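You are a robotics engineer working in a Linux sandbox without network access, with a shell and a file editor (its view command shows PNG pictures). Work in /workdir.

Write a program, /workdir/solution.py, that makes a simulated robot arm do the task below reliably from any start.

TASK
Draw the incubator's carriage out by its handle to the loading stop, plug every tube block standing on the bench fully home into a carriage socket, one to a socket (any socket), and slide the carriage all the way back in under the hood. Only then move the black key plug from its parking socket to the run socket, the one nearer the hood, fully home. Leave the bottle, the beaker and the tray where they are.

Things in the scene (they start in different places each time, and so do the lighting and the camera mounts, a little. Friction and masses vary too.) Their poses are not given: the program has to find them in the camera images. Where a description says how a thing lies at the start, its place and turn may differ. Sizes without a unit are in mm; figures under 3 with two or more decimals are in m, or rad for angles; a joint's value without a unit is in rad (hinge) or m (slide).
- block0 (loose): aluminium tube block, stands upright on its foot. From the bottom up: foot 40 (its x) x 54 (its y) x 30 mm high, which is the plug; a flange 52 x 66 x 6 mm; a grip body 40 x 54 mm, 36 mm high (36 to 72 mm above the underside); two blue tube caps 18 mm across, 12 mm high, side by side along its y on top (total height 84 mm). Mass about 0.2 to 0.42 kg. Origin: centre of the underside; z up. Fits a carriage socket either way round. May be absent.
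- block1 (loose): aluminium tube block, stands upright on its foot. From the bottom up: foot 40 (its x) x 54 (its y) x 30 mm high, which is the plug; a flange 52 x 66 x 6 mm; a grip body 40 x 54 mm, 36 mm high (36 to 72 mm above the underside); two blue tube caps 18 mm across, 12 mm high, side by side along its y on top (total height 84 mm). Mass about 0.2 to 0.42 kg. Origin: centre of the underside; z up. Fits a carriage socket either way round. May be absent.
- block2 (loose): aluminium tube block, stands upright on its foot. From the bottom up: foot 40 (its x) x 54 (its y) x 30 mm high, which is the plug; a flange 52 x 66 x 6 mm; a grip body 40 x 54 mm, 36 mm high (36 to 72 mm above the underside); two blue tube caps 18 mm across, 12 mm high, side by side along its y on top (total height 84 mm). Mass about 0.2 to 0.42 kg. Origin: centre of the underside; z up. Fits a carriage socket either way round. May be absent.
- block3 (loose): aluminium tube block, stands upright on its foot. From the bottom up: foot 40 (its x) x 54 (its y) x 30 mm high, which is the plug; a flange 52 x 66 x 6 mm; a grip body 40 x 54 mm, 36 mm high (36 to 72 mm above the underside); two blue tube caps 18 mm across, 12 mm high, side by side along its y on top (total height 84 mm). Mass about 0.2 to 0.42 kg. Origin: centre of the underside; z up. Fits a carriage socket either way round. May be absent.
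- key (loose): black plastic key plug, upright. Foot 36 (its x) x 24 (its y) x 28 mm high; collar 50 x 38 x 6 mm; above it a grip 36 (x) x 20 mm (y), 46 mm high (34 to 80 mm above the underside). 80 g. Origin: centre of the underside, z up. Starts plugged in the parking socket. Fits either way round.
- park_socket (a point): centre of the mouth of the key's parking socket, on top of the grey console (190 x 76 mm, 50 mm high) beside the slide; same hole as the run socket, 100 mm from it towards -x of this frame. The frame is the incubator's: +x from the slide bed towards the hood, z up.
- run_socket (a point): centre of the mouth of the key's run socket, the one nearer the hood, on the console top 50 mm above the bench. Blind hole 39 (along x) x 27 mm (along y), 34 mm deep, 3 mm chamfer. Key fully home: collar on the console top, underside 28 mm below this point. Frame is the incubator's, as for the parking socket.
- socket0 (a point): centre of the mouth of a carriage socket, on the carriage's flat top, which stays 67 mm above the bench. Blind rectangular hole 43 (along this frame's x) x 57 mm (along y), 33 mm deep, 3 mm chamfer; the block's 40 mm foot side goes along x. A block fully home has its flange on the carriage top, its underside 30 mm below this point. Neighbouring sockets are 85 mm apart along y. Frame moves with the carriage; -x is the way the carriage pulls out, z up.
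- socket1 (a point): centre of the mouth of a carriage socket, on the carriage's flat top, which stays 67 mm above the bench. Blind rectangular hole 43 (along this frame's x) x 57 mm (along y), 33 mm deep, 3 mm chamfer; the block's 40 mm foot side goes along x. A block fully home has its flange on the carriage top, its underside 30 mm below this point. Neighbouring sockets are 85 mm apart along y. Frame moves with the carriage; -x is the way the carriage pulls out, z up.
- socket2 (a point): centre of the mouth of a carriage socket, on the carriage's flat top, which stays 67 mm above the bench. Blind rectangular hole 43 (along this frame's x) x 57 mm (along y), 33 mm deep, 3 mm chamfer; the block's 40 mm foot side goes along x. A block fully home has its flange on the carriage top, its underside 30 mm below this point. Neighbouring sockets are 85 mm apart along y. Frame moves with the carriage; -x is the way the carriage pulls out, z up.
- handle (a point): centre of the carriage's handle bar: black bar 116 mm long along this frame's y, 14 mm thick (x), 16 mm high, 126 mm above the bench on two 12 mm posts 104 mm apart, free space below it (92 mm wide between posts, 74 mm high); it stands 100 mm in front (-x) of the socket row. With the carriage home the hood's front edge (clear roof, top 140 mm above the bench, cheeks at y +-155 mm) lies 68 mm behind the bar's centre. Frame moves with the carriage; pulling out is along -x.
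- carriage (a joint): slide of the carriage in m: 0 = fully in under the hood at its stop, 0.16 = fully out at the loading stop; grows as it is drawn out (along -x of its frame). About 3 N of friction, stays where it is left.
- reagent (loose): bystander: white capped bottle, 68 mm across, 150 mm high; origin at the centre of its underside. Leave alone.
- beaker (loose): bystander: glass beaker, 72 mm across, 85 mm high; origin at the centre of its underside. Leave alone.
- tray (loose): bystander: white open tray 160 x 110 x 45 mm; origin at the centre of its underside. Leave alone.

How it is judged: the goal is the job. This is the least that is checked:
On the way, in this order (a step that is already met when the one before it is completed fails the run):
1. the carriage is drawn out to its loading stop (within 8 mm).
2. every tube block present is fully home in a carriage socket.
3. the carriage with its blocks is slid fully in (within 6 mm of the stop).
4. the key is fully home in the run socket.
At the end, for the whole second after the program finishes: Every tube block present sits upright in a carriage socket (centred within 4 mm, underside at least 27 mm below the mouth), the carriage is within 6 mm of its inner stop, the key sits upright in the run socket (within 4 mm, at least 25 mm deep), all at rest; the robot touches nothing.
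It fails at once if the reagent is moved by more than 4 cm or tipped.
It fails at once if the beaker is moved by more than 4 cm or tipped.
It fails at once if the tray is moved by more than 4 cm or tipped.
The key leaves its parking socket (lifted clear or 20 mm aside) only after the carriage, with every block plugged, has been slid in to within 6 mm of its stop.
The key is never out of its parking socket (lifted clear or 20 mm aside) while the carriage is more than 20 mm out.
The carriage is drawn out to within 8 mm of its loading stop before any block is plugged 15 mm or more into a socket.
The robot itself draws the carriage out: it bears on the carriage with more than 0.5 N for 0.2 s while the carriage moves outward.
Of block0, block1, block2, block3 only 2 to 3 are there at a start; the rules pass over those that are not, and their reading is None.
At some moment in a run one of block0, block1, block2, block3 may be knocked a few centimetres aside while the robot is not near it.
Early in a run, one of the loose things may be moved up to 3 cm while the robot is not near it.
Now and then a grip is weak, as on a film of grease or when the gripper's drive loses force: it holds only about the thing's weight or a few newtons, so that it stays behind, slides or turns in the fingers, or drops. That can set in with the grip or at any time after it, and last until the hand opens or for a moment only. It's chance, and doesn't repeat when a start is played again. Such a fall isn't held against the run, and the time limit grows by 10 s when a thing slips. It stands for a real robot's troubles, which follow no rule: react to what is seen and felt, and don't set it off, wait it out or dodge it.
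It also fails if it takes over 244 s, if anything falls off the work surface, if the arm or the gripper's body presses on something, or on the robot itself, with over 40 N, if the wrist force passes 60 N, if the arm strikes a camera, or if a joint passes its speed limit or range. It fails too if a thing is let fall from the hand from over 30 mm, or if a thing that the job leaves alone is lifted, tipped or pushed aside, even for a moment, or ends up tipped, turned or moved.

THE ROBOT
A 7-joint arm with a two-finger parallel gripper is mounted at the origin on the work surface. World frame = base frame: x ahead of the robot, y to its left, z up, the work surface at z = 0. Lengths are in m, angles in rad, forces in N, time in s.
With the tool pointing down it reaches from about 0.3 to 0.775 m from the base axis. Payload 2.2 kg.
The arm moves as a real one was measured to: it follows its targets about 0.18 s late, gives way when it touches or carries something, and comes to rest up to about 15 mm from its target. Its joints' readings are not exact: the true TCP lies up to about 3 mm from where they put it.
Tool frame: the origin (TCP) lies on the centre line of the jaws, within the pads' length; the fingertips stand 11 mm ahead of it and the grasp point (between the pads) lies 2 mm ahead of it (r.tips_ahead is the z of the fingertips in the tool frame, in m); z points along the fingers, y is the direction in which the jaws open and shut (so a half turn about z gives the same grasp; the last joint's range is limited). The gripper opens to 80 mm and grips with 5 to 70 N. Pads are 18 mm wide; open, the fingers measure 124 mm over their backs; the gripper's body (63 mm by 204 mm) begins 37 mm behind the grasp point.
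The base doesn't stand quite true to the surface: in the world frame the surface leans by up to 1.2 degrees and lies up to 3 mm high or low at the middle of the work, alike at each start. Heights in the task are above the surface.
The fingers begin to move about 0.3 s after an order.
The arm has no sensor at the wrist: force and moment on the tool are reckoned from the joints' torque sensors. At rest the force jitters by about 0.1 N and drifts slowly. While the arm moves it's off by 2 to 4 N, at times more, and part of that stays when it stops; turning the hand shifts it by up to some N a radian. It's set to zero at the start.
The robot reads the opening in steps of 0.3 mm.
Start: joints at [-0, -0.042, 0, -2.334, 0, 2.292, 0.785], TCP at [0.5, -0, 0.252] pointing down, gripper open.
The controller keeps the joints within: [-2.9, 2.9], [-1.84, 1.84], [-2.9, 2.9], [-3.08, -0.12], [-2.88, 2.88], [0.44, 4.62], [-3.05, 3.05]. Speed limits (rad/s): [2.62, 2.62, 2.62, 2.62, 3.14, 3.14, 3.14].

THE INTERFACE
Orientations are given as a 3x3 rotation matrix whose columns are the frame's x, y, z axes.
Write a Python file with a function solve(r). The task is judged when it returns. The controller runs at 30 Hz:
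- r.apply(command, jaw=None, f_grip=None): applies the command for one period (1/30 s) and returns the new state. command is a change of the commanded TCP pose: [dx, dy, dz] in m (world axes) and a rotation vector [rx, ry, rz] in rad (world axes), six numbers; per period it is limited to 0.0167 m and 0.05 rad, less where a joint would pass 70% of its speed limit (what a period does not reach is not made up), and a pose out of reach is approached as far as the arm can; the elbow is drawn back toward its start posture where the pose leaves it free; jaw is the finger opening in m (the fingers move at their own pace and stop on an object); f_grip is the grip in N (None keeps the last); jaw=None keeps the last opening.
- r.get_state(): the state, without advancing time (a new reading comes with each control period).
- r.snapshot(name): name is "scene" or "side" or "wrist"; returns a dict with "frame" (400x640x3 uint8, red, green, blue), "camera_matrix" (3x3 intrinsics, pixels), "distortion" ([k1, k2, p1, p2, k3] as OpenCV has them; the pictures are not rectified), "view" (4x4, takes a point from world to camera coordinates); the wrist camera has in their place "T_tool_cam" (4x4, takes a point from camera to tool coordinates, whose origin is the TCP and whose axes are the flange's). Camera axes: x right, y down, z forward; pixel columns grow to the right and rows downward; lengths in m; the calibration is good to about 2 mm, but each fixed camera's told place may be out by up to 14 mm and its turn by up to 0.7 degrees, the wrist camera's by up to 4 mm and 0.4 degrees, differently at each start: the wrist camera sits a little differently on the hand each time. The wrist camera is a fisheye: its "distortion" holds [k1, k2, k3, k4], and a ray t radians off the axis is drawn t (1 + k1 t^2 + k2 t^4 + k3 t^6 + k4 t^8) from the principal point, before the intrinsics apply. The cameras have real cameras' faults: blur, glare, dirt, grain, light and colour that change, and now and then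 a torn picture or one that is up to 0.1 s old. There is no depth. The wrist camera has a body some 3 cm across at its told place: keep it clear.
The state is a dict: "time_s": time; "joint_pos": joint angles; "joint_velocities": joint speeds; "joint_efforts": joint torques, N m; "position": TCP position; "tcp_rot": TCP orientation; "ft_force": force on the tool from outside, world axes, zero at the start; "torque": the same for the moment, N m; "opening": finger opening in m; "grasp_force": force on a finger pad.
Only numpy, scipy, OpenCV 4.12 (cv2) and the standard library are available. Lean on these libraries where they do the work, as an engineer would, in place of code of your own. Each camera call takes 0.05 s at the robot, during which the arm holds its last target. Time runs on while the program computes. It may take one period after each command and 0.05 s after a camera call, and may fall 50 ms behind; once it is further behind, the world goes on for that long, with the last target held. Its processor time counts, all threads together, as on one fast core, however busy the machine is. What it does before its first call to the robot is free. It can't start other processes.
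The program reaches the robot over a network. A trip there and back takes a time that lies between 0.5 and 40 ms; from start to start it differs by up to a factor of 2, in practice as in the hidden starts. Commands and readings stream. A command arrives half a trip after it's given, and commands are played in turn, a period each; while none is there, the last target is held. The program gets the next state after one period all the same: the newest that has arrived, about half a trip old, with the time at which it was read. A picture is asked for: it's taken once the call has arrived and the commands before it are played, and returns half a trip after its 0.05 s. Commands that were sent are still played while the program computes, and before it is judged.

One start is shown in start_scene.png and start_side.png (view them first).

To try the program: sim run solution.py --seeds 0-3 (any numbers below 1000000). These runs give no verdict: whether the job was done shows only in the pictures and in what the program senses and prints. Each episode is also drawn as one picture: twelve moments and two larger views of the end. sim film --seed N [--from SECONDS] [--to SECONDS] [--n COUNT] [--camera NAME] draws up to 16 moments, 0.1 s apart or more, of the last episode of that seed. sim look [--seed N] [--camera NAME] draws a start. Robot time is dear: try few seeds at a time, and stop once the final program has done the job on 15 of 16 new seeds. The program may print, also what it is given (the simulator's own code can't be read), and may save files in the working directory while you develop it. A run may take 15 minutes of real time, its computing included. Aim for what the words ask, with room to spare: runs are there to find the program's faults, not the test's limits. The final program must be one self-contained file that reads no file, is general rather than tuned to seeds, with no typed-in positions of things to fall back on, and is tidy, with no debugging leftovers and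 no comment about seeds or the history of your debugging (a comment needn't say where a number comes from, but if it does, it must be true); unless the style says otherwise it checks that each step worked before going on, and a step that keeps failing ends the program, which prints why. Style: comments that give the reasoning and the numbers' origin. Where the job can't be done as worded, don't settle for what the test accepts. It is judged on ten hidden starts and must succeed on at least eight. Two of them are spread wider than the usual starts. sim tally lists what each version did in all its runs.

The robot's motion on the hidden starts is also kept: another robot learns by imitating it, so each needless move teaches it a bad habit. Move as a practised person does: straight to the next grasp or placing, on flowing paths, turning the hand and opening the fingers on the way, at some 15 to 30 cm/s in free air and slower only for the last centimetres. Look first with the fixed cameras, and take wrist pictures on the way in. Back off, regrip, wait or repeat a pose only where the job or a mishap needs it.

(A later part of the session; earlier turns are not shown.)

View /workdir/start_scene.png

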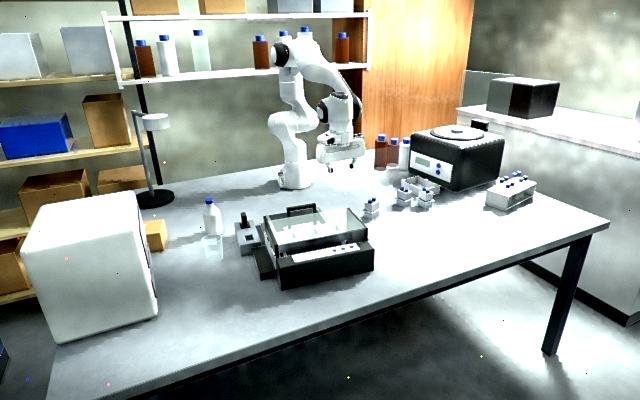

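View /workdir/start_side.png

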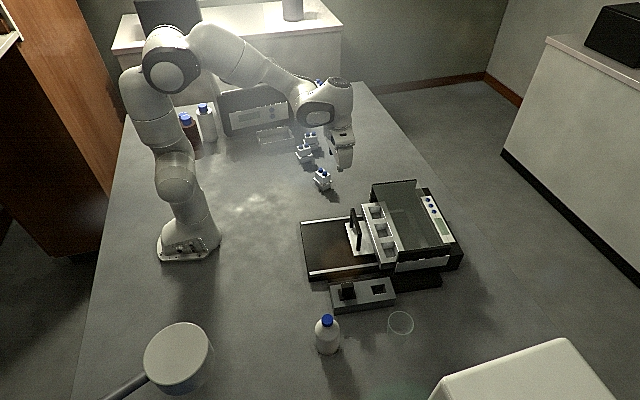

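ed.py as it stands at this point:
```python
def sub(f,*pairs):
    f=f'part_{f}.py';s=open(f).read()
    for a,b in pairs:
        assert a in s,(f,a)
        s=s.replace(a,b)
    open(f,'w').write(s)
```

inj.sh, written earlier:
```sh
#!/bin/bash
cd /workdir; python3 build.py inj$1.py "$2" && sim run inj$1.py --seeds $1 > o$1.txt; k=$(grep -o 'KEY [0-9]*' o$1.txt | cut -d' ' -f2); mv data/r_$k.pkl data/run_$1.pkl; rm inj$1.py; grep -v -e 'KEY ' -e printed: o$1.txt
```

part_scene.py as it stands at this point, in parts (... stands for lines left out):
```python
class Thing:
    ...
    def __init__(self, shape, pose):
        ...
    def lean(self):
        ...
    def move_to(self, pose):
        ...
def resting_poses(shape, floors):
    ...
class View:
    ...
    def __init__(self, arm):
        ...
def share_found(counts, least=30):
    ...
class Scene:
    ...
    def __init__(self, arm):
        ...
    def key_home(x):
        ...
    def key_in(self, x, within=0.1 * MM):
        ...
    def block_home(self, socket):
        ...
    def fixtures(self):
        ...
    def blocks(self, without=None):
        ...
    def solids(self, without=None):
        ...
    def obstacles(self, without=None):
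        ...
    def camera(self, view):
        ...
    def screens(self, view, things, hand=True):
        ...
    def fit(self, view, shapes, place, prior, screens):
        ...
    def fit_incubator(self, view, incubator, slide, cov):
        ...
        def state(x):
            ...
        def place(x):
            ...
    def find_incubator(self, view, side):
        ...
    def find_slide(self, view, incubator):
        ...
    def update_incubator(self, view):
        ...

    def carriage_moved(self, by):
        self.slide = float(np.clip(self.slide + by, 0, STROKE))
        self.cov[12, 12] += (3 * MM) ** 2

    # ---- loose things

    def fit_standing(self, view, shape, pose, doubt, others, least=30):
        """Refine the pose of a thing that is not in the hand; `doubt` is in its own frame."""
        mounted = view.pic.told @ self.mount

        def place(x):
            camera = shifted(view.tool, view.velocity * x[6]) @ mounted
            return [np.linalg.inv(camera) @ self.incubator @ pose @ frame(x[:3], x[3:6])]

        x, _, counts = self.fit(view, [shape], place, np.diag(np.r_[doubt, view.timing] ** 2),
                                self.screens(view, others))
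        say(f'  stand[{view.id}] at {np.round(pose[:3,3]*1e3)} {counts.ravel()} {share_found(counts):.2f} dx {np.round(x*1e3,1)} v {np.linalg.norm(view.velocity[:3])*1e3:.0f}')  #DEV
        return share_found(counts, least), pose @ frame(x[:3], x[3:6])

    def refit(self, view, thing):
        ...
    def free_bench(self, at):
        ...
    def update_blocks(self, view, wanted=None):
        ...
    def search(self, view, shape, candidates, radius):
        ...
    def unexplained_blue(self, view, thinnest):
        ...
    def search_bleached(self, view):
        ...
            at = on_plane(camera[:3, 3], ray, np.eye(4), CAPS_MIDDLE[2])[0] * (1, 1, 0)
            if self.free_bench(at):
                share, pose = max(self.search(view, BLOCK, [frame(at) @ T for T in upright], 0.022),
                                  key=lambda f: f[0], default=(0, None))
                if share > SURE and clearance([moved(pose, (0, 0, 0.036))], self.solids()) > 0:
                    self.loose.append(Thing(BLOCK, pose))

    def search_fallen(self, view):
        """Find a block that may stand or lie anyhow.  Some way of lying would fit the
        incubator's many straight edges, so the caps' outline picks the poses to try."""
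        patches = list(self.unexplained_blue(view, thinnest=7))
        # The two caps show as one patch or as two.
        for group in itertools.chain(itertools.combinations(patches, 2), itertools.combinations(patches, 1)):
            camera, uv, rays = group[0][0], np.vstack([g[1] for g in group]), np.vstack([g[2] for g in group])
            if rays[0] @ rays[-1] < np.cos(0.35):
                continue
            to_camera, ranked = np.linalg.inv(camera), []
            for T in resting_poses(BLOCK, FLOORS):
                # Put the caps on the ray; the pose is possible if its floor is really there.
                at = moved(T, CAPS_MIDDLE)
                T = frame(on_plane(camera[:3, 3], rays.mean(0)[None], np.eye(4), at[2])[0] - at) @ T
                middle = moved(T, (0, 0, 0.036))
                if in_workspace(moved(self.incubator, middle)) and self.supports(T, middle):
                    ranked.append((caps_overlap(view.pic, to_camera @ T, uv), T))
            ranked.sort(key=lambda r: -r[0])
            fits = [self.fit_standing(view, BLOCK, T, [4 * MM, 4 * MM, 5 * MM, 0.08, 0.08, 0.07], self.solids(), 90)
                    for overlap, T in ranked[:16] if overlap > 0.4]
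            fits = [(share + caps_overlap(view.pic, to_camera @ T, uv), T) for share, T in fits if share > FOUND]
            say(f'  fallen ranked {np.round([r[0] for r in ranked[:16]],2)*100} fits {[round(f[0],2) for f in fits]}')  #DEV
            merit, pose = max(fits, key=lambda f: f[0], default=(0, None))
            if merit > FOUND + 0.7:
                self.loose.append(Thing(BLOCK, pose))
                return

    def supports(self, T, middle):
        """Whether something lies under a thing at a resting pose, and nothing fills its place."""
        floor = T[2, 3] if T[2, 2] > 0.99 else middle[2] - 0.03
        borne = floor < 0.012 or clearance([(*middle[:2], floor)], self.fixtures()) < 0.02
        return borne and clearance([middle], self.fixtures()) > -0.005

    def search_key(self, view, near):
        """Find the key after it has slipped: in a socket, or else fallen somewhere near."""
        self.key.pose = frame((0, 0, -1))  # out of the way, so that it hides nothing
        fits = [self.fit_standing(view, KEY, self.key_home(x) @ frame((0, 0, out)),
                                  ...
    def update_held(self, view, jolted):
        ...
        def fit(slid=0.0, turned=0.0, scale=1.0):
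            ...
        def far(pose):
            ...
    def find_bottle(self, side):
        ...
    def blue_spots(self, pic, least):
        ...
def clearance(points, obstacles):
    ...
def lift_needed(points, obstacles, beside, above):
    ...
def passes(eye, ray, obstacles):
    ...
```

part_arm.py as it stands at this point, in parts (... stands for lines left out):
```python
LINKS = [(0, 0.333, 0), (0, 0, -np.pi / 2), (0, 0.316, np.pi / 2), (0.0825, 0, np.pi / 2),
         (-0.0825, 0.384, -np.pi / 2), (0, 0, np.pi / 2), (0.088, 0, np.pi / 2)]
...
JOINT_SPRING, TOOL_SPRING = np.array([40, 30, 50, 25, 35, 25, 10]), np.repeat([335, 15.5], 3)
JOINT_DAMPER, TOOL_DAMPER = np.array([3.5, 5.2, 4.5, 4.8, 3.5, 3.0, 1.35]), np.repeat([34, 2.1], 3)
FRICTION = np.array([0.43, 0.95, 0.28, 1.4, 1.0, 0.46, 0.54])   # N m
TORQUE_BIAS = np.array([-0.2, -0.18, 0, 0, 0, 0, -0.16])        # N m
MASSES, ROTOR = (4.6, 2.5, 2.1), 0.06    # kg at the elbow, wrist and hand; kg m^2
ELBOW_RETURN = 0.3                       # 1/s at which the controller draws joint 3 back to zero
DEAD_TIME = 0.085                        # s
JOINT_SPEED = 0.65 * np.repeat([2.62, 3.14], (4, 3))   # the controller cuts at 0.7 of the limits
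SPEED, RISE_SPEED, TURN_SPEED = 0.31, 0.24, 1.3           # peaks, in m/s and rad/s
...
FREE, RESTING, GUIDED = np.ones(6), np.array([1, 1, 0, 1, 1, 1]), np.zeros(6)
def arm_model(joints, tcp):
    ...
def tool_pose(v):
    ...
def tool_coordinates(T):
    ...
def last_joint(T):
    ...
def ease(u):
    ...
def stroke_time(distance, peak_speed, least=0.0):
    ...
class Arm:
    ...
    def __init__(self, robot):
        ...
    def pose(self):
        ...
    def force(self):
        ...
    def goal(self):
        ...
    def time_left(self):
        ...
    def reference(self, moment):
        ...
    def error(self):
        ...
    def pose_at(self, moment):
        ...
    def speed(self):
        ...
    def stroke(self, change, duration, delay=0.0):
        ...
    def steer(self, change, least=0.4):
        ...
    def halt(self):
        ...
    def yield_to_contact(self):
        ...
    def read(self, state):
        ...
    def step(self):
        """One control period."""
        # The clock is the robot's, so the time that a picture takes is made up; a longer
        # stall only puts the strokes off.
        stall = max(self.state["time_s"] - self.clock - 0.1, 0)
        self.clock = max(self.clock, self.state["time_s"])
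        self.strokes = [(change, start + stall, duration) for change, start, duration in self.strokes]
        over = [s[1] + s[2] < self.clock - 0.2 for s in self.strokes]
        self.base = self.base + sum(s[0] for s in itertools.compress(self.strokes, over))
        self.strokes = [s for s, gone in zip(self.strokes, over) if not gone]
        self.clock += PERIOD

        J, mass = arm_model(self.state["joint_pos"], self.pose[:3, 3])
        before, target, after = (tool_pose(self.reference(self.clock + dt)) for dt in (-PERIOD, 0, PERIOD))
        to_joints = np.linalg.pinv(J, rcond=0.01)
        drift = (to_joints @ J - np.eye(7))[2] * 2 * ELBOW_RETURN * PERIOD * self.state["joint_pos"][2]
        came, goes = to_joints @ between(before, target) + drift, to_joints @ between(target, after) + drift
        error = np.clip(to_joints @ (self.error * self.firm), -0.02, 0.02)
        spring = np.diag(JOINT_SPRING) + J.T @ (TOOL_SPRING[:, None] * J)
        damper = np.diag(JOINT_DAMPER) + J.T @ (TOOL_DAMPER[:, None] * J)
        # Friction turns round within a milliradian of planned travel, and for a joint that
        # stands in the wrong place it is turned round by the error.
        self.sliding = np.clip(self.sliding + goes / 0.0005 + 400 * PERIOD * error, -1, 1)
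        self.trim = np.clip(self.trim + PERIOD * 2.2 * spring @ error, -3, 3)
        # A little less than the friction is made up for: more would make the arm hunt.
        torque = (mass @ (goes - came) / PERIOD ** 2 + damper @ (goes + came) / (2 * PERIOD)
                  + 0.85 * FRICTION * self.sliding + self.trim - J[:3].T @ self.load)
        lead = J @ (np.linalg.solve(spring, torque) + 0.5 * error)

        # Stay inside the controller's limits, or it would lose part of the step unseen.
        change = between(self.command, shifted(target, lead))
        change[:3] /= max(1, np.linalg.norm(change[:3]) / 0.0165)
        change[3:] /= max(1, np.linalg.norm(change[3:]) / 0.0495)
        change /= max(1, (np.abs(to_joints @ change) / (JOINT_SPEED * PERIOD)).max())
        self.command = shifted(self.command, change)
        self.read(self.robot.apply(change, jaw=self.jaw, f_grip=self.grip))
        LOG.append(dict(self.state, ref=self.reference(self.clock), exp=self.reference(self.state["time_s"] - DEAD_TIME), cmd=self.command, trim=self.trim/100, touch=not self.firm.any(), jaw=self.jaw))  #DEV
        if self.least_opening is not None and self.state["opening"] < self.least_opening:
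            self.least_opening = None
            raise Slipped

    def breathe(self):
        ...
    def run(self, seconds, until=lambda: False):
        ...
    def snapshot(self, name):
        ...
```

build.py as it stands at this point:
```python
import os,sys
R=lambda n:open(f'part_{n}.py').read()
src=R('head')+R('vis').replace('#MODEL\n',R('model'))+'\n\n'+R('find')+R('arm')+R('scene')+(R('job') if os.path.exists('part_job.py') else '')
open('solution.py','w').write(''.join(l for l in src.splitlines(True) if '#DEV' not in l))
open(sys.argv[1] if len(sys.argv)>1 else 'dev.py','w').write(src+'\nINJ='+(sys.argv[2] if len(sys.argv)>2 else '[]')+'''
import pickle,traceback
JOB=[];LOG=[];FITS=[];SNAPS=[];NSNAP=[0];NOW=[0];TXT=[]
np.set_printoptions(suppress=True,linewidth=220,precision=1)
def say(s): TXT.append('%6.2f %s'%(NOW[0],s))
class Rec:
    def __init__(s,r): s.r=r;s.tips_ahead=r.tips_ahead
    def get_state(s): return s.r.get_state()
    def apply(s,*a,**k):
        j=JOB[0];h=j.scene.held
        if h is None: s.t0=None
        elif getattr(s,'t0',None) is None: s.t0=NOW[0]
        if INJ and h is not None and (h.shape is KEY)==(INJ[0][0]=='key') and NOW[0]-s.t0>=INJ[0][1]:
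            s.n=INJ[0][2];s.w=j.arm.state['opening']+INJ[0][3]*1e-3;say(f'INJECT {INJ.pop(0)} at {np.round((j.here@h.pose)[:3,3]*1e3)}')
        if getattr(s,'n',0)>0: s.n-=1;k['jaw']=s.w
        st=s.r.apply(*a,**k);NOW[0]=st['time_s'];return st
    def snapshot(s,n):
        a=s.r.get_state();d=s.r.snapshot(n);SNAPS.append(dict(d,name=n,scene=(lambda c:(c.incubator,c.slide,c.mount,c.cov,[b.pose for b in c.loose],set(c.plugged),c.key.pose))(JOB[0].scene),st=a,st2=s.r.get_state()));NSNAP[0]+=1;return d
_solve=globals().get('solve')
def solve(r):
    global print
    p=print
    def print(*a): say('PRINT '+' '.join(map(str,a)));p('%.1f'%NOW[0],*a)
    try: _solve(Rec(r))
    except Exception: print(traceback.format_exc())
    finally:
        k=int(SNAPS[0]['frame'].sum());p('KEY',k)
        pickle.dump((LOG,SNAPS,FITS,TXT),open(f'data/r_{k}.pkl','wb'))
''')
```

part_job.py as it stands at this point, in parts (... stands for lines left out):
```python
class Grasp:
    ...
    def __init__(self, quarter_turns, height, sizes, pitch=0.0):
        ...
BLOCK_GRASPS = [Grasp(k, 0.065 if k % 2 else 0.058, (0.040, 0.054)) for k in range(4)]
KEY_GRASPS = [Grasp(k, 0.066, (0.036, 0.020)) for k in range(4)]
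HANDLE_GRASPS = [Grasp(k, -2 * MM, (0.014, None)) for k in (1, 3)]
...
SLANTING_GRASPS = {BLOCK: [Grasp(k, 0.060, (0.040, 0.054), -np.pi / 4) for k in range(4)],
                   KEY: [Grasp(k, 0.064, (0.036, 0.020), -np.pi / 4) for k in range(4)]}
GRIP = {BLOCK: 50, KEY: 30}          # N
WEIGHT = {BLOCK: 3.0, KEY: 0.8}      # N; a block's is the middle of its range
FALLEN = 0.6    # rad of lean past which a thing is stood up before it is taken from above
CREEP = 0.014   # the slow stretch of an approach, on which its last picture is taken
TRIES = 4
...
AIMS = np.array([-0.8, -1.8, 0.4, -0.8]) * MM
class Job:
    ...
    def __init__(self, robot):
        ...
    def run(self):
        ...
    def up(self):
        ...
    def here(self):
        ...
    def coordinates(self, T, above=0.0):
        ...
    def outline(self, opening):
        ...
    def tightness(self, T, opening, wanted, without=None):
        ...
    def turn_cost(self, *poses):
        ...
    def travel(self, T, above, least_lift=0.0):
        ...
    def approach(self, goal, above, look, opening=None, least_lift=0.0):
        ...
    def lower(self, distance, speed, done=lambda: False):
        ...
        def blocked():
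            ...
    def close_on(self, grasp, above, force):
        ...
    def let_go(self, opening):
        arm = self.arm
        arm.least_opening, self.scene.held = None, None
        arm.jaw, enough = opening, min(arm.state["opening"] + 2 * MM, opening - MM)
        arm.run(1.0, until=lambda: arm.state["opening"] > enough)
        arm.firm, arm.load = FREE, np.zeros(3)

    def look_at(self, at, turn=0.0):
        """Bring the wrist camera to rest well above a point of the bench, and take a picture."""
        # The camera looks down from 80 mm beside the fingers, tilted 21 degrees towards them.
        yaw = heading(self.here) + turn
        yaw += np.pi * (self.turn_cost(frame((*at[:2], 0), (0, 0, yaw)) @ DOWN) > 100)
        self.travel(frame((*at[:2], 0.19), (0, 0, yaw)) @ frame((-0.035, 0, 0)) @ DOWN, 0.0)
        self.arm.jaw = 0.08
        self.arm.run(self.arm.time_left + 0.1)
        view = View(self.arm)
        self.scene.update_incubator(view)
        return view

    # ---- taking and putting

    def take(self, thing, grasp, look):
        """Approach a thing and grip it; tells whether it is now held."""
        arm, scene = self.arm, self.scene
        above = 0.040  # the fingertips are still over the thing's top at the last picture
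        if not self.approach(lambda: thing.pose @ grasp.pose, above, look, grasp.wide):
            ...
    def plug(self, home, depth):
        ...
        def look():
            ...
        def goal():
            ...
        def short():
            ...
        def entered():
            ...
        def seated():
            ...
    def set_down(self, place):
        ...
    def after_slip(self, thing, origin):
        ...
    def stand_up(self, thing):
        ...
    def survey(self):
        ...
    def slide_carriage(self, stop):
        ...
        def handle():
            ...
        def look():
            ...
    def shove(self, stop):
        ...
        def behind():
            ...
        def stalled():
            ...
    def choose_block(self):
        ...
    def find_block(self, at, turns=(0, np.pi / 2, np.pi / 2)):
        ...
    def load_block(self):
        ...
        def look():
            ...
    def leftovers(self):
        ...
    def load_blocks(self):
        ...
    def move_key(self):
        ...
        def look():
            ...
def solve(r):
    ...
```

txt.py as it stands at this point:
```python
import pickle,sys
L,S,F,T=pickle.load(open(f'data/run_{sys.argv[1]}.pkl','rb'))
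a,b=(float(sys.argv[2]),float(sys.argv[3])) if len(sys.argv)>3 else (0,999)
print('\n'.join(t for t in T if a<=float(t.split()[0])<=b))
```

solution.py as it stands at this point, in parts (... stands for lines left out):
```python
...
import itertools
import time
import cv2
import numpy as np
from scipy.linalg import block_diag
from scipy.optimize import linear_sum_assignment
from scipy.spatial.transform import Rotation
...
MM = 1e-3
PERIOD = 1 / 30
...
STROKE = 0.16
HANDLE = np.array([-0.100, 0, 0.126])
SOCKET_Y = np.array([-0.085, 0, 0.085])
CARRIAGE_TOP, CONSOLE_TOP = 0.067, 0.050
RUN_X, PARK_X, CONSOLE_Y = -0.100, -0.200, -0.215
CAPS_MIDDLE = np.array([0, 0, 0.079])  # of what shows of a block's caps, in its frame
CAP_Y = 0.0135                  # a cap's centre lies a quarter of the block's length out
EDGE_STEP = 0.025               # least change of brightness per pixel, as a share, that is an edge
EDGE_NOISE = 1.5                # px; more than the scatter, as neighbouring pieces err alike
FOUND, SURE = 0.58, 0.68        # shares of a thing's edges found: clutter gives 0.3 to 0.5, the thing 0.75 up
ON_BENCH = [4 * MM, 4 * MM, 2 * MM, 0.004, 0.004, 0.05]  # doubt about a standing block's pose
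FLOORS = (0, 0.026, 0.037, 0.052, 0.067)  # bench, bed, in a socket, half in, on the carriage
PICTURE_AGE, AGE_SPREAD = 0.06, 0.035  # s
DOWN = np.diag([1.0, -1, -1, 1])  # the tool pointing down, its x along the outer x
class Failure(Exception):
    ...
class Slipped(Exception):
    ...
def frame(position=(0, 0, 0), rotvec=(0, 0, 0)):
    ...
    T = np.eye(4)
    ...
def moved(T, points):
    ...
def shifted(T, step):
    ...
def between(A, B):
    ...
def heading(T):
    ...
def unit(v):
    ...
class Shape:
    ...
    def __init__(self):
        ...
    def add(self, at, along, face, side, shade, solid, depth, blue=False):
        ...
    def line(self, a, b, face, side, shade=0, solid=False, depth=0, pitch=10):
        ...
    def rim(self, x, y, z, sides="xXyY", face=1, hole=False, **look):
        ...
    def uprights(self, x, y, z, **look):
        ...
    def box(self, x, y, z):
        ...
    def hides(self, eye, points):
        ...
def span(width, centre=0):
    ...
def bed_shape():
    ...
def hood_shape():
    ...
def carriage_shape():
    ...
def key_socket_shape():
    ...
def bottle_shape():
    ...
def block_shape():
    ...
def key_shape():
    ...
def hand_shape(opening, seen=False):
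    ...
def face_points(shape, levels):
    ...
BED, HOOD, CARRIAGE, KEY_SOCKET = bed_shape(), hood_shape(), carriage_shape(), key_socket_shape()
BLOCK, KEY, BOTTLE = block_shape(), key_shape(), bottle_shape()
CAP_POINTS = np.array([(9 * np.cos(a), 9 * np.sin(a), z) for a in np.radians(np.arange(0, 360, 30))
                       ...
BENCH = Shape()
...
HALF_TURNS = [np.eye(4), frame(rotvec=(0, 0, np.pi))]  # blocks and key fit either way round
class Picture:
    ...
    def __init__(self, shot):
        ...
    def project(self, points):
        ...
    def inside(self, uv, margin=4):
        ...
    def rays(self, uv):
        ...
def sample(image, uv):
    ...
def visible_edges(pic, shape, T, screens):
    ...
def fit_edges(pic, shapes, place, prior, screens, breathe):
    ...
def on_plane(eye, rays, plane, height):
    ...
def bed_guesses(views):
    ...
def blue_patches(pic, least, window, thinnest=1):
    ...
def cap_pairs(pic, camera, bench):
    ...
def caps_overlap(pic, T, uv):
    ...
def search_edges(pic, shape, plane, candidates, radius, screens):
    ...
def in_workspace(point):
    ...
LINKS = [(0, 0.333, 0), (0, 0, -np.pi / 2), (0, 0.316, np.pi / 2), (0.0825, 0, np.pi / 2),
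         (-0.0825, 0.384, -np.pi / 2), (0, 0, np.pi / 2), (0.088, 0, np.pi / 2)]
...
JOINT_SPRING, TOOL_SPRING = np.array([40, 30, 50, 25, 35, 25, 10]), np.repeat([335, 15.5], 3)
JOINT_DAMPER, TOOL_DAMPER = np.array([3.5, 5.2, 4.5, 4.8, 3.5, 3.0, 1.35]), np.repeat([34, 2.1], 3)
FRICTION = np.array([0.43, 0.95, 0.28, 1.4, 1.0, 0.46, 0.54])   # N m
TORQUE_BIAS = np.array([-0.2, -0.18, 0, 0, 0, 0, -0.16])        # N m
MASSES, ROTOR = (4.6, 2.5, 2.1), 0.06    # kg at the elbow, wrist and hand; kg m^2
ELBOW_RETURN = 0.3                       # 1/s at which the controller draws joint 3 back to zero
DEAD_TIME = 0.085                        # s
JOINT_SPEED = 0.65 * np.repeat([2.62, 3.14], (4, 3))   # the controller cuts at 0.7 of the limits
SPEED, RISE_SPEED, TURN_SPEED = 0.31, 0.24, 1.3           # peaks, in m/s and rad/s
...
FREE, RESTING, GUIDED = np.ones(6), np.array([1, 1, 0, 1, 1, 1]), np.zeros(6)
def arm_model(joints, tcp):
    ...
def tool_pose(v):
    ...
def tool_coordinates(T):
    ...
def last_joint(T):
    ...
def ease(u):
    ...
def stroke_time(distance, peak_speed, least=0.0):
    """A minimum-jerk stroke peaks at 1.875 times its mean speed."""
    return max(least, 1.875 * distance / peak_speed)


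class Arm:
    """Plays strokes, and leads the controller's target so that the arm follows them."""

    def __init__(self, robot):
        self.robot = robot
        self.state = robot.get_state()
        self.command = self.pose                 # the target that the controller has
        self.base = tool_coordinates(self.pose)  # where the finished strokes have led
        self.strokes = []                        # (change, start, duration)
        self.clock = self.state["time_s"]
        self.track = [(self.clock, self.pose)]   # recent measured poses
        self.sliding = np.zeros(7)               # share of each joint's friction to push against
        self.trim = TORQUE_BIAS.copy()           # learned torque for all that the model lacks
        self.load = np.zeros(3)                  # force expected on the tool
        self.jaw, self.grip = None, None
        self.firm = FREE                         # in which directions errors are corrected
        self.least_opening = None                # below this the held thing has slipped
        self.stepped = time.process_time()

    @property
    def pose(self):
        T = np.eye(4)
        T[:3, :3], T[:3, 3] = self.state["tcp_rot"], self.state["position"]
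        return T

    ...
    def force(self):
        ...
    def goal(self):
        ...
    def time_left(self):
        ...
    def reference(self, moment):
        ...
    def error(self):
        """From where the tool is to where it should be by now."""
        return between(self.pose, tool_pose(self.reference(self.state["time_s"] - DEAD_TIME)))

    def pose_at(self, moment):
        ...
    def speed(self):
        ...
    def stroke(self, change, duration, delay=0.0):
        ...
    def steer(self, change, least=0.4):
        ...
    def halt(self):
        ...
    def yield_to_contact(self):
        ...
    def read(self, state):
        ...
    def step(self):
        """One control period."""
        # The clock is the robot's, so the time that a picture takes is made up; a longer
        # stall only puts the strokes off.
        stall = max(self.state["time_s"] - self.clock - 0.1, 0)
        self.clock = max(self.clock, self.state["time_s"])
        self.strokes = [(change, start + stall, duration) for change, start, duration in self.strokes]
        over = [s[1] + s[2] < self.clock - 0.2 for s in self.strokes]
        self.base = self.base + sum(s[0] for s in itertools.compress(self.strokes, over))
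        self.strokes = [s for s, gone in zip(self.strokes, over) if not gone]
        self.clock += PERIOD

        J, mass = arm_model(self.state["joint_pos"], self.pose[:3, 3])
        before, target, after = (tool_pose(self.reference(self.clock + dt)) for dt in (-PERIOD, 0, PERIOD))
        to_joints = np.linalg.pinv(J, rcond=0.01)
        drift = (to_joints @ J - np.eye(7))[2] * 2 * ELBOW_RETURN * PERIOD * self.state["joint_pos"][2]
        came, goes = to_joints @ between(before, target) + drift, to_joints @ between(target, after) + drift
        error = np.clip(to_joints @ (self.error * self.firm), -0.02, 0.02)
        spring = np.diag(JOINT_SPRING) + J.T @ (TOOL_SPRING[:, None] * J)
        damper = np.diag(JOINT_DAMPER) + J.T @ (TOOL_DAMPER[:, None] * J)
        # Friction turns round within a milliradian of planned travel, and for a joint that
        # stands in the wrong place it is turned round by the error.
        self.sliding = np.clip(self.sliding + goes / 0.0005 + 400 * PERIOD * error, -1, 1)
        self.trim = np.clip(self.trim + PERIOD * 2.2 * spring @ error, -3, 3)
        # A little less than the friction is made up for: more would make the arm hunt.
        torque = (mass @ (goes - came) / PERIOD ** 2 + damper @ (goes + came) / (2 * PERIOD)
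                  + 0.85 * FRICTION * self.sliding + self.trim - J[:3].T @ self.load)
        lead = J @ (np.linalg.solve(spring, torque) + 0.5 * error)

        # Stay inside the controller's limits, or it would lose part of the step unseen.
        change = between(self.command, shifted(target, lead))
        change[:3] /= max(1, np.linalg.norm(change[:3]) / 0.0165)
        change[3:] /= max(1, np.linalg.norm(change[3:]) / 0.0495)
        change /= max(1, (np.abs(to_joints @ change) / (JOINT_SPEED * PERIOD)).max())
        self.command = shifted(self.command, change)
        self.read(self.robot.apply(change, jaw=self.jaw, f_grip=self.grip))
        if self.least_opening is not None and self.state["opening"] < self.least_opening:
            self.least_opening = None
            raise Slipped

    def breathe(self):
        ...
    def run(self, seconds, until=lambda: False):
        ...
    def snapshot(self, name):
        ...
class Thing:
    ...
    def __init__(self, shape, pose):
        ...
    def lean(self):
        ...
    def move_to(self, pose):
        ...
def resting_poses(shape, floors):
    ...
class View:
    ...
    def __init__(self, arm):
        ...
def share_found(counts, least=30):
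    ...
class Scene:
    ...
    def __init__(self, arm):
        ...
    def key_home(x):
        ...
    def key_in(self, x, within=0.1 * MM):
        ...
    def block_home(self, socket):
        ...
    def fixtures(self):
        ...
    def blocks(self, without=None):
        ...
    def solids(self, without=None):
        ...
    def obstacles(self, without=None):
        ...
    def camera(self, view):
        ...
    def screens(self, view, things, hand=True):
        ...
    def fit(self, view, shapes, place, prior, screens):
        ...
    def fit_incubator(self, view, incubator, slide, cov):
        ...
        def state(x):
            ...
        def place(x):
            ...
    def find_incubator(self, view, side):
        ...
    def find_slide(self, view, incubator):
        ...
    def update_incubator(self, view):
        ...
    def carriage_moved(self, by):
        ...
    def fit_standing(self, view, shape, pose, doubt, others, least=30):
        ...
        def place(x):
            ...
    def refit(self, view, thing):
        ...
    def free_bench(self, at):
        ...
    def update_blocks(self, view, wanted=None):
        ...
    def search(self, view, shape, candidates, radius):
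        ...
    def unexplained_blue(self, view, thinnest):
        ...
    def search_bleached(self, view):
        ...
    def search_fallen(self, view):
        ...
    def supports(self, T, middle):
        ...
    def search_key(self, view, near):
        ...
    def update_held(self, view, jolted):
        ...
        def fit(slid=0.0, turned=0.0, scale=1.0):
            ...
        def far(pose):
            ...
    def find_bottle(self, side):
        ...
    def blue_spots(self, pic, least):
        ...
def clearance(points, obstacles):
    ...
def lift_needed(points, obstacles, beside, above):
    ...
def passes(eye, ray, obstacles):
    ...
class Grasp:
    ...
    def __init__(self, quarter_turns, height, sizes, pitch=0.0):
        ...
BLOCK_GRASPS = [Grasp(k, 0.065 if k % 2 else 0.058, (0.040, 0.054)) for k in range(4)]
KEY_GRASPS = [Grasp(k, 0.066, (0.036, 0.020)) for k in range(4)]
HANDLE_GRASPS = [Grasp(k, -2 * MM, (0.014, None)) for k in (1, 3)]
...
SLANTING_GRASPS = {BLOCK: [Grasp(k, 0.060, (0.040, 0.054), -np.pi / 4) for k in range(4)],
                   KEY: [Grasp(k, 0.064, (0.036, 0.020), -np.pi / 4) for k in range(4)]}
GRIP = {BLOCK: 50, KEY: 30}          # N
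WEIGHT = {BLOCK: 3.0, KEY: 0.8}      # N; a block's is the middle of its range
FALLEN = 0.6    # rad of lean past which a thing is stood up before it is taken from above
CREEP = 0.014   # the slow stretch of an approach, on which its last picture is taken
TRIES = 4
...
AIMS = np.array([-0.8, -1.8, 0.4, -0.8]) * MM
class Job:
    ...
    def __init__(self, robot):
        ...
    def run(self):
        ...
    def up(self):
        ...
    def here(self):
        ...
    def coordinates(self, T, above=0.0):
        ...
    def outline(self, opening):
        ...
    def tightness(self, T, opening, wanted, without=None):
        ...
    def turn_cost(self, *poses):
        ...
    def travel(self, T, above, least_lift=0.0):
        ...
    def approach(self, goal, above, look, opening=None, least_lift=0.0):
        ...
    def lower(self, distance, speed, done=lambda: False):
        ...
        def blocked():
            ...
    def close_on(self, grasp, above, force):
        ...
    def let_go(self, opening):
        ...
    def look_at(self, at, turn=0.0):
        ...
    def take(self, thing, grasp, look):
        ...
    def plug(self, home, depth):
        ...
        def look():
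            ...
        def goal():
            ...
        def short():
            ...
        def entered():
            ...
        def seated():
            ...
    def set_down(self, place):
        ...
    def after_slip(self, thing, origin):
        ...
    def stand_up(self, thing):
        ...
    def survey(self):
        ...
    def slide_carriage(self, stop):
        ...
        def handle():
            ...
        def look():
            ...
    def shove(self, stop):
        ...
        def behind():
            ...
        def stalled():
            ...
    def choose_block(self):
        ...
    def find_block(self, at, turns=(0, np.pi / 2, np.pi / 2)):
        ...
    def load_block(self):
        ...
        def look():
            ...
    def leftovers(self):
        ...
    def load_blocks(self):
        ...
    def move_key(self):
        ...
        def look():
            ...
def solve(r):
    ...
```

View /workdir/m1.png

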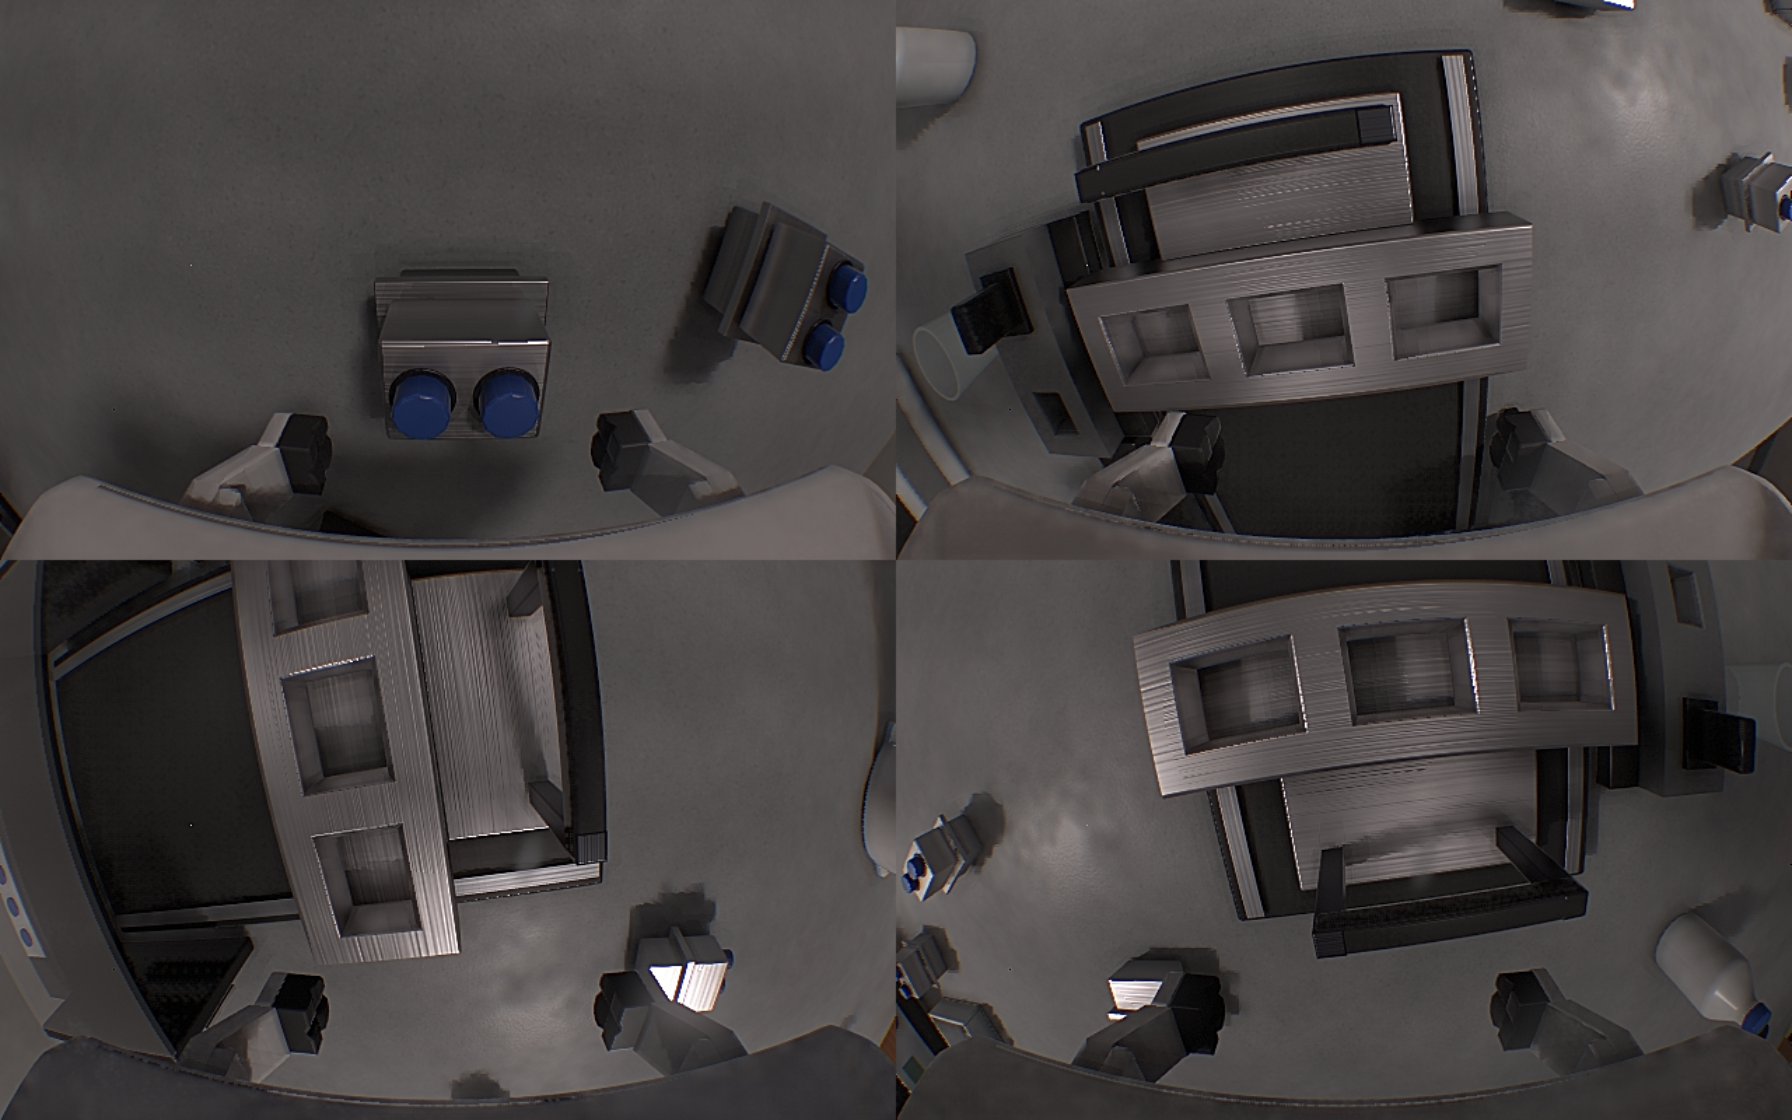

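```bash
cd /workdir; export OPENBLAS_NUM_THREADS=1; python3 - <<'P'
from ed import sub
s=open('part_scene.py').read()
a=s.index("    def search_fallen");b=s.index("    def supports")
s=s[:a]+'''    def search_fallen(self, view):
        """Find a block that may stand, lean or lie anyhow.  Some pose would always fit the
        incubator's many straight edges, so the caps' outline picks the poses to try."""
        patches = list(self.unexplained_blue(view, thinnest=5))
        # The two caps show as two patches close together, or as one.
        pairs = [(a, b) for a, b in itertools.combinations(patches, 2)
                 if np.linalg.norm(a[1].mean(0) - b[1].mean(0)) < 2.5 * np.sqrt(len(a[1]))]
        for group in (pairs + [(a,) for a in patches])[:5]:
            camera, uv, rays = group[0][0], np.vstack([g[1] for g in group]), np.vstack([g[2] for g in group])
            to_camera, ranked = np.linalg.inv(camera), []
            for T in resting_poses(BLOCK, FLOORS):
                # Put the caps on the ray; the pose is possible if its floor is really there.
                at = moved(T, CAPS_MIDDLE)
                T = frame(on_plane(camera[:3, 3], rays.mean(0)[None], np.eye(4), at[2])[0] - at) @ T
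                middle = moved(T, (0, 0, 0.036))
                if in_workspace(moved(self.incubator, middle)) and self.supports(T, middle):
                    ranked.append((caps_overlap(view.pic, to_camera @ T, uv), T))
            poses = [T for overlap, T in sorted(ranked, key=lambda r: -r[0])[:12] if overlap > 0.5]
            # With an edge of its foot in a socket it leans, which the caps hardly show.
            for T in [T for T in poses if T[2, 2] > 0.99 and T[2, 3] > 0.03][:2]:
                poses += [T @ frame(CAPS_MIDDLE, (x, y, 0)) @ frame(-CAPS_MIDDLE)
                          for x, y in itertools.product(np.linspace(-0.4, 0.4, 5), repeat=2)]
            fits = [self.fit_standing(view, BLOCK, T, [3 * MM, 3 * MM, 5 * MM, 0.08, 0.08, 0.07], self.solids(),
                                      least=80, pivot=CAPS_MIDDLE) for T in poses]
            fits = [(share + caps_overlap(view.pic, to_camera @ T, uv), T) for share, T in fits if share > FOUND]
            say(f'  fallen ranked {np.round(sorted([r[0] for r in ranked])[::-1][:6],2)*100} fits {[round(f[0],2) for f in fits]}')  #DEV
            merit, pose = max(fits, key=lambda f: f[0], default=(0, None))
            if merit > FOUND + 0.65:
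                self.loose.append(Thing(BLOCK, pose))
                return

'''+s[b:]
open('part_scene.py','w').write(s)
sub('scene',('''    def fit_standing(self, view, shape, pose, doubt, others, least=30):
        """Refine the pose of a thing that is not in the hand; `doubt` is in its own frame."""
        mounted = view.pic.told @ self.mount
''','''    def fit_standing(self, view, shape, pose, doubt, others, least=30, pivot=np.zeros(3)):
        """Refine the pose of a thing that is not in the hand; `doubt` is in its own frame, with
        the turns about `pivot`."""
        mounted = view.pic.told @ self.mount

        def changed(x):
            return pose @ frame(pivot + x[:3], x[3:6]) @ frame(-pivot)
'''),("self.incubator @ pose @ frame(x[:3], x[3:6])]","self.incubator @ changed(x)]"),
("return share_found(counts, least), pose @ frame(x[:3], x[3:6])","return share_found(counts, least), changed(x)"))
sub('arm',('''        stall = max(self.state["time_s"] - self.clock - 0.1, 0)
        self.clock = max(self.clock, self.state["time_s"])
        self.strokes = [(change, start + stall, duration) for change, start, duration in self.strokes]
''','''        self.stalled += max(self.now - self.clock - 0.1, 0)
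        self.clock = max(self.clock, self.now)
'''),
("        # The clock is the robot's, so the time that a picture takes is made up; a longer\n        # stall only puts the strokes off.","        # The time that a picture takes is made up; a longer stall only puts the strokes off."),
('''        self.clock = self.state["time_s"]
''','''        self.clock = self.state["time_s"]        # the moment of the strokes last commanded
        self.stalled = 0.0                       # time that the clock has stood still
'''),
('''    @property
    def pose(self):''','''    @property
    def now(self):
        """The moment of the newest reading, by the strokes' clock."""
        return self.state["time_s"] - self.stalled

    @property
    def pose(self):'''),
('tool_pose(self.reference(self.state["time_s"] - DEAD_TIME)))','tool_pose(self.reference(self.now - DEAD_TIME)))'),
('exp=self.reference(self.state["time_s"] - DEAD_TIME)','exp=self.reference(self.now - DEAD_TIME)'))
s=open('part_job.py').read()
a=s.index("    def look_at");b=s.index("    # ---- taking and putting")
s=s[:a]+'''    def look_around(self, at, count=4):
        """Yield pictures from rest well above a point of the bench, each from a new side."""
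        for turn in np.array([0, 1, 2, -1][:count]) * np.pi / 2 + heading(self.here) * np.ones(1):
            # The camera looks down from 80 mm beside the fingers, tilted 21 degrees towards them.
            T = frame((*at[:2], 0.25), (0, 0, turn)) @ frame((-0.02, 0, 0)) @ DOWN
            if self.turn_cost(T) > 100:
                continue
            self.travel(T, 0.0)
            self.arm.jaw = 0.08
            self.arm.run(self.arm.time_left + 0.1)
            view = View(self.arm)
            self.scene.update_incubator(view)
            yield view

'''+s[b:]
open('part_job.py','w').write(s)
P
grep -n "look_at\|turns" part_job.py
```

```text
8:    def __init__(self, quarter_turns, height, sizes, pitch=0.0):
10:        self.pose = (frame((0, 0, height), (0, 0, quarter_turns * np.pi / 2)) @ DOWN
12:        self.crosswise = quarter_turns % 2 == 1  # the jaws shut along the thing's x
81:        turns = np.diff([self.arm.goal[5]] + [tool_coordinates(T)[5] for T in world])
82:        return np.abs(turns).sum() + 100 * (max(abs(last_joint(T)) for T in world) > 2.75)
86:        things in the way allow.  Returns when the stroke across starts and how long it takes."""
304:        """Stop, and free the hand without letting anything fall.  Returns where to look."""
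438:    def find_block(self, at, turns=(0, np.pi / 2, np.pi / 2)):
442:        for turn in turns:
443:            view = self.look_at(at, turn)
515:            self.find_block(spots[0], turns=(0,))
553:            if not any(scene.search_key(self.look_at(at, turn), at) for turn in (0, np.pi / 2, -np.pi)):
```

```bash
cd /workdir; export OPENBLAS_NUM_THREADS=1; python3 - <<'P'
from ed import sub
sub('job',('''    def look_around(self, at, count=4):''','''    def look_around(self, at, count=3):'''),
('''        for turn in np.array([0, 1, 2, -1][:count]) * np.pi / 2 + heading(self.here) * np.ones(1):
            # The camera looks down from 80 mm beside the fingers, tilted 21 degrees towards them.
            T = frame((*at[:2], 0.25), (0, 0, turn)) @ frame((-0.02, 0, 0)) @ DOWN
            if self.turn_cost(T) > 100:
                continue
            self.travel(T, 0.0)
''','''        step = np.copysign(1.3, self.arm.state["joint_pos"][6])  # away from the last joint's limit
        for turn in heading(self.here) + step * np.arange(count):
            self.travel(frame((*at[:2], 0.25), (0, 0, turn)) @ DOWN, 0.0)
'''),
("def find_block(self, at, turns=(0, np.pi / 2, np.pi / 2)):","def find_block(self, at, views=3):"),
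("        for turn in turns:\n            view = self.look_at(at, turn)\n","        for view in self.look_around(at, views):\n"),
("turns=(0,))","views=1)"),
("any(scene.search_key(self.look_at(at, turn), at) for turn in (0, np.pi / 2, -np.pi))","any(scene.search_key(view, at) for view in self.look_around(at))"))
P
python3 build.py; cat > off.py <<'P'
import pickle,numpy as np,sys,time,types
import dev as s
L,S,F,T=pickle.load(open(f'data/run_{sys.argv[1]}.pkl','rb'))
for i in map(int,sys.argv[2].split(',')):
    d=S[i];st=d['st2'];P=np.eye(4);P[:3,:3]=st['tcp_rot'];P[:3,3]=st['position']
    arm=types.SimpleNamespace(pose=P,breathe=lambda:0,state=st,snapshot=lambda n:s.Picture(d),pose_at=lambda t:(P,np.zeros(6)))
    c=s.Scene(arm);c.incubator,c.slide,c.mount,c.cov,lo,c.plugged,c.key.pose=d['scene'];c.loose=[s.Thing(s.BLOCK,p) for p in lo]
    v=s.View(arm);c.update_incubator(v);n=len(c.loose);t=time.time();s.TXT.clear()
    if len(sys.argv)>3: print(c.search_key(v,np.array(eval(sys.argv[3]))),c.key.pose[:3,3]*1e3,c.key.pose[:3,2]*100)
    else: c.search_fallen(v)
    print(i,'%.1fs'%(time.time()-t),[x for x in s.TXT if 'fallen' in x],[(b.pose[:3,3]*1e3,b.pose[:3,2]*100) for b in c.loose[n:]])
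P
python3 off.py 20 8,10;python3 off.py 21 7,8,9
```

```text
8 4.2s ['  0.00   fallen ranked [73. 70. 69. 67. 67. 65.] fits [np.float64(1.36), np.float64(1.38), np.float64(1.33), np.float64(1.33), np.float64(1.34), np.float64(1.4)]'] [(array([-232.6,   -5.9,   59.4]), array([ 48.4, -22.8,  84.5]))]
10 4.6s ['  0.00   fallen ranked [84. 83. 74. 73. 69. 69.] fits [np.float64(1.66), np.float64(1.58), np.float64(1.78), np.float64(1.58), np.float64(1.4), np.float64(1.55), np.float64(1.51), np.float64(1.59), np.float64(1.52)]'] [(array([-160.2,    8.8,   62.6]), array([-43.1, -42. ,  79.9]))]
7 1.2s ['  0.00   fallen ranked [10. 10.  9.  9.  8.  8.] fits []'] []
8 1.3s ['  0.00   fallen ranked [] fits []', '  0.00   fallen ranked [] fits []', '  0.00   fallen ranked [] fits []', '  0.00   fallen ranked [14. 13. 12. 12. 12. 11.] fits []'] []
9 0.3s ['  0.00   fallen ranked [] fits []'] []
```

```bash
cd /workdir; export OPENBLAS_NUM_THREADS=1; python3 - <<'P'
from ed import sub
sub('scene',("            if merit > FOUND + 0.65:\n","            if merit > 1.5:  # the true pose reaches 0.8 or so in both\n"),
("[round(f[0],2) for f in fits]","np.array([f[0] for f in fits])*100"))
P
./inj.sh 20 "[('block',1.0,20,8),('key',0.5,20,6)]" & sleep 2; ./inj.sh 21 "[('block',0.6,12,8)]"; wait; for s in 20 21; do python3 txt.py $s 9 100| grep -v -e '  inc' -e held -e '  stand' -e travel| cut -c1-190 | head -60; done
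```

```text
seed 21: ran (19.17 s, 1.62 s of it while the program computed)
  peaks (forces smoothed over 0.04 s; joint_speed as a share of its limit): {'wrist_N': 9.88, 'joint_speed': 0.48}
    10.6 the block slipped
    17.3 stopped: a block is lost
seed 21 drawn, picture: /workdir/pics/film_53_21.png
1 run
seed 20: ran (55.78 s, 3.16 s of it while the program computed)
  peaks (forces smoothed over 0.04 s; joint_speed as a share of its limit): {'wrist_N': 20.02, 'joint_speed': 0.56}
    11.5 the block slipped
    45.9 the key slipped
    53.4 stopped: the key is lost
seed 20 drawn, picture: /workdir/pics/film_52_20.png
1 run
  9.26 closed 53.8 force 50.0 err [ 0.6 -0.6  0.  -3.4 -1.3  0. ]
 10.26 INJECT ('block', 1.0, 20, 8) at [-121.  141.   89.]
 11.49 PRINT the block slipped
 18.29 choose cost 3.23 blk [-103.  248.   -1.] lean 0.00 of 2 grasp 0 socket 0
 19.62 hover seen True change [ -2.1   3.1  -1.8   0.1  -0.5 -10.2]
 20.79 closed 53.8 force 50.0 err [ 0.2  0.4  0.2 -2.4 -0.5  1. ]
 23.66 hover seen True change [-2.5  1.3 -1.  -7.3  1.9 -0.5]
 25.09 lowered short -1.9 off [-0.5  1.4 -1.9  3.7  0.3  1.5] force [-0.9  0.4 -2.6] err [0.3 1.2 2.1 3.7 0.3 1.5]
 25.09 seen short -1.1 off [-2.2 -0.9 -1.1 -1.2  7.7 -3.1]
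 25.52 choose cost 2.88 blk [-284.  409.    1.] lean 0.00 of 1 grasp 2 socket 2
 29.28 hover seen True change [-1.9  1.   0.7  0.4 -1.1  0. ]
 30.45 closed 53.8 force 50.0 err [ 0.4  0.1  0.3  2.2  2.2 -7.5]
 33.08 hover seen True change [ 0.4 -0.4  1.1 -0.5 -8.6  3.4]
 34.48 lowered short -0.4 off [-0.6 -0.3 -0.4  6.2  1.6 -4.6] force [-1.5  1.4 -0.8] err [ 0.2 -0.6  3.6  6.2  1.6 -4.6]
 34.48 seen short -0.7 off [-1.7 -1.1 -0.7  4.   7.4 -4.9]
 37.78 hover seen True change [-0.3 -0.1 -0.2  0.7 -0.5 -0.2]
 38.85 closed 14.0 force 30.1 err [-0.6  1.4  0.1  0.3  0.4  1.6]
 40.55 slid -160.1 of 158.7 felt True behind 4.1 open 14.0
 40.98 key grasp 3 bottles [array([-369., -387.])]
 43.05 hover seen True change [-0.6 -0.8 -1.7  2.7 -0.4 -0.5]
 44.22 closed 35.8 force 30.0 err [ 2.  -1.4  0.1 -1.2 -0.3  0.2]
 44.72 INJECT ('key', 0.5, 20, 6) at [-198. -213.   53.]
 45.85 PRINT the key slipped
 53.35 PRINT stopped: the key is lost
  9.07 closed 53.8 force 49.9 err [ 0.2  0.2 -0.2  0.3  0.1  0.4]
  9.68 INJECT ('block', 0.6, 12, 8) at [-314.  292.   59.]
 10.57 PRINT the block slipped
 12.44   fallen ranked [] fits []
 12.44   fallen ranked [42. 39. 39. 38. 38. 38.] fits []
 14.68   fallen ranked [61. 60. 58. 52. 51. 50.] fits []
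 14.68   fallen ranked [36. 36. 36. 36. 36. 36.] fits []
 14.68   fallen ranked [36. 36. 36. 35. 35. 35.] fits []
 14.68   fallen ranked [] fits []
 14.68   fallen ranked [] fits []
 17.33   fallen ranked [] fits []
 17.33   fallen ranked [] fits []
 17.33   fallen ranked [12. 12. 11. 11. 11. 11.] fits []
 17.33   fallen ranked [9. 9. 9. 9. 9. 8.] fits []
 17.33 PRINT stopped: a block is lost
```

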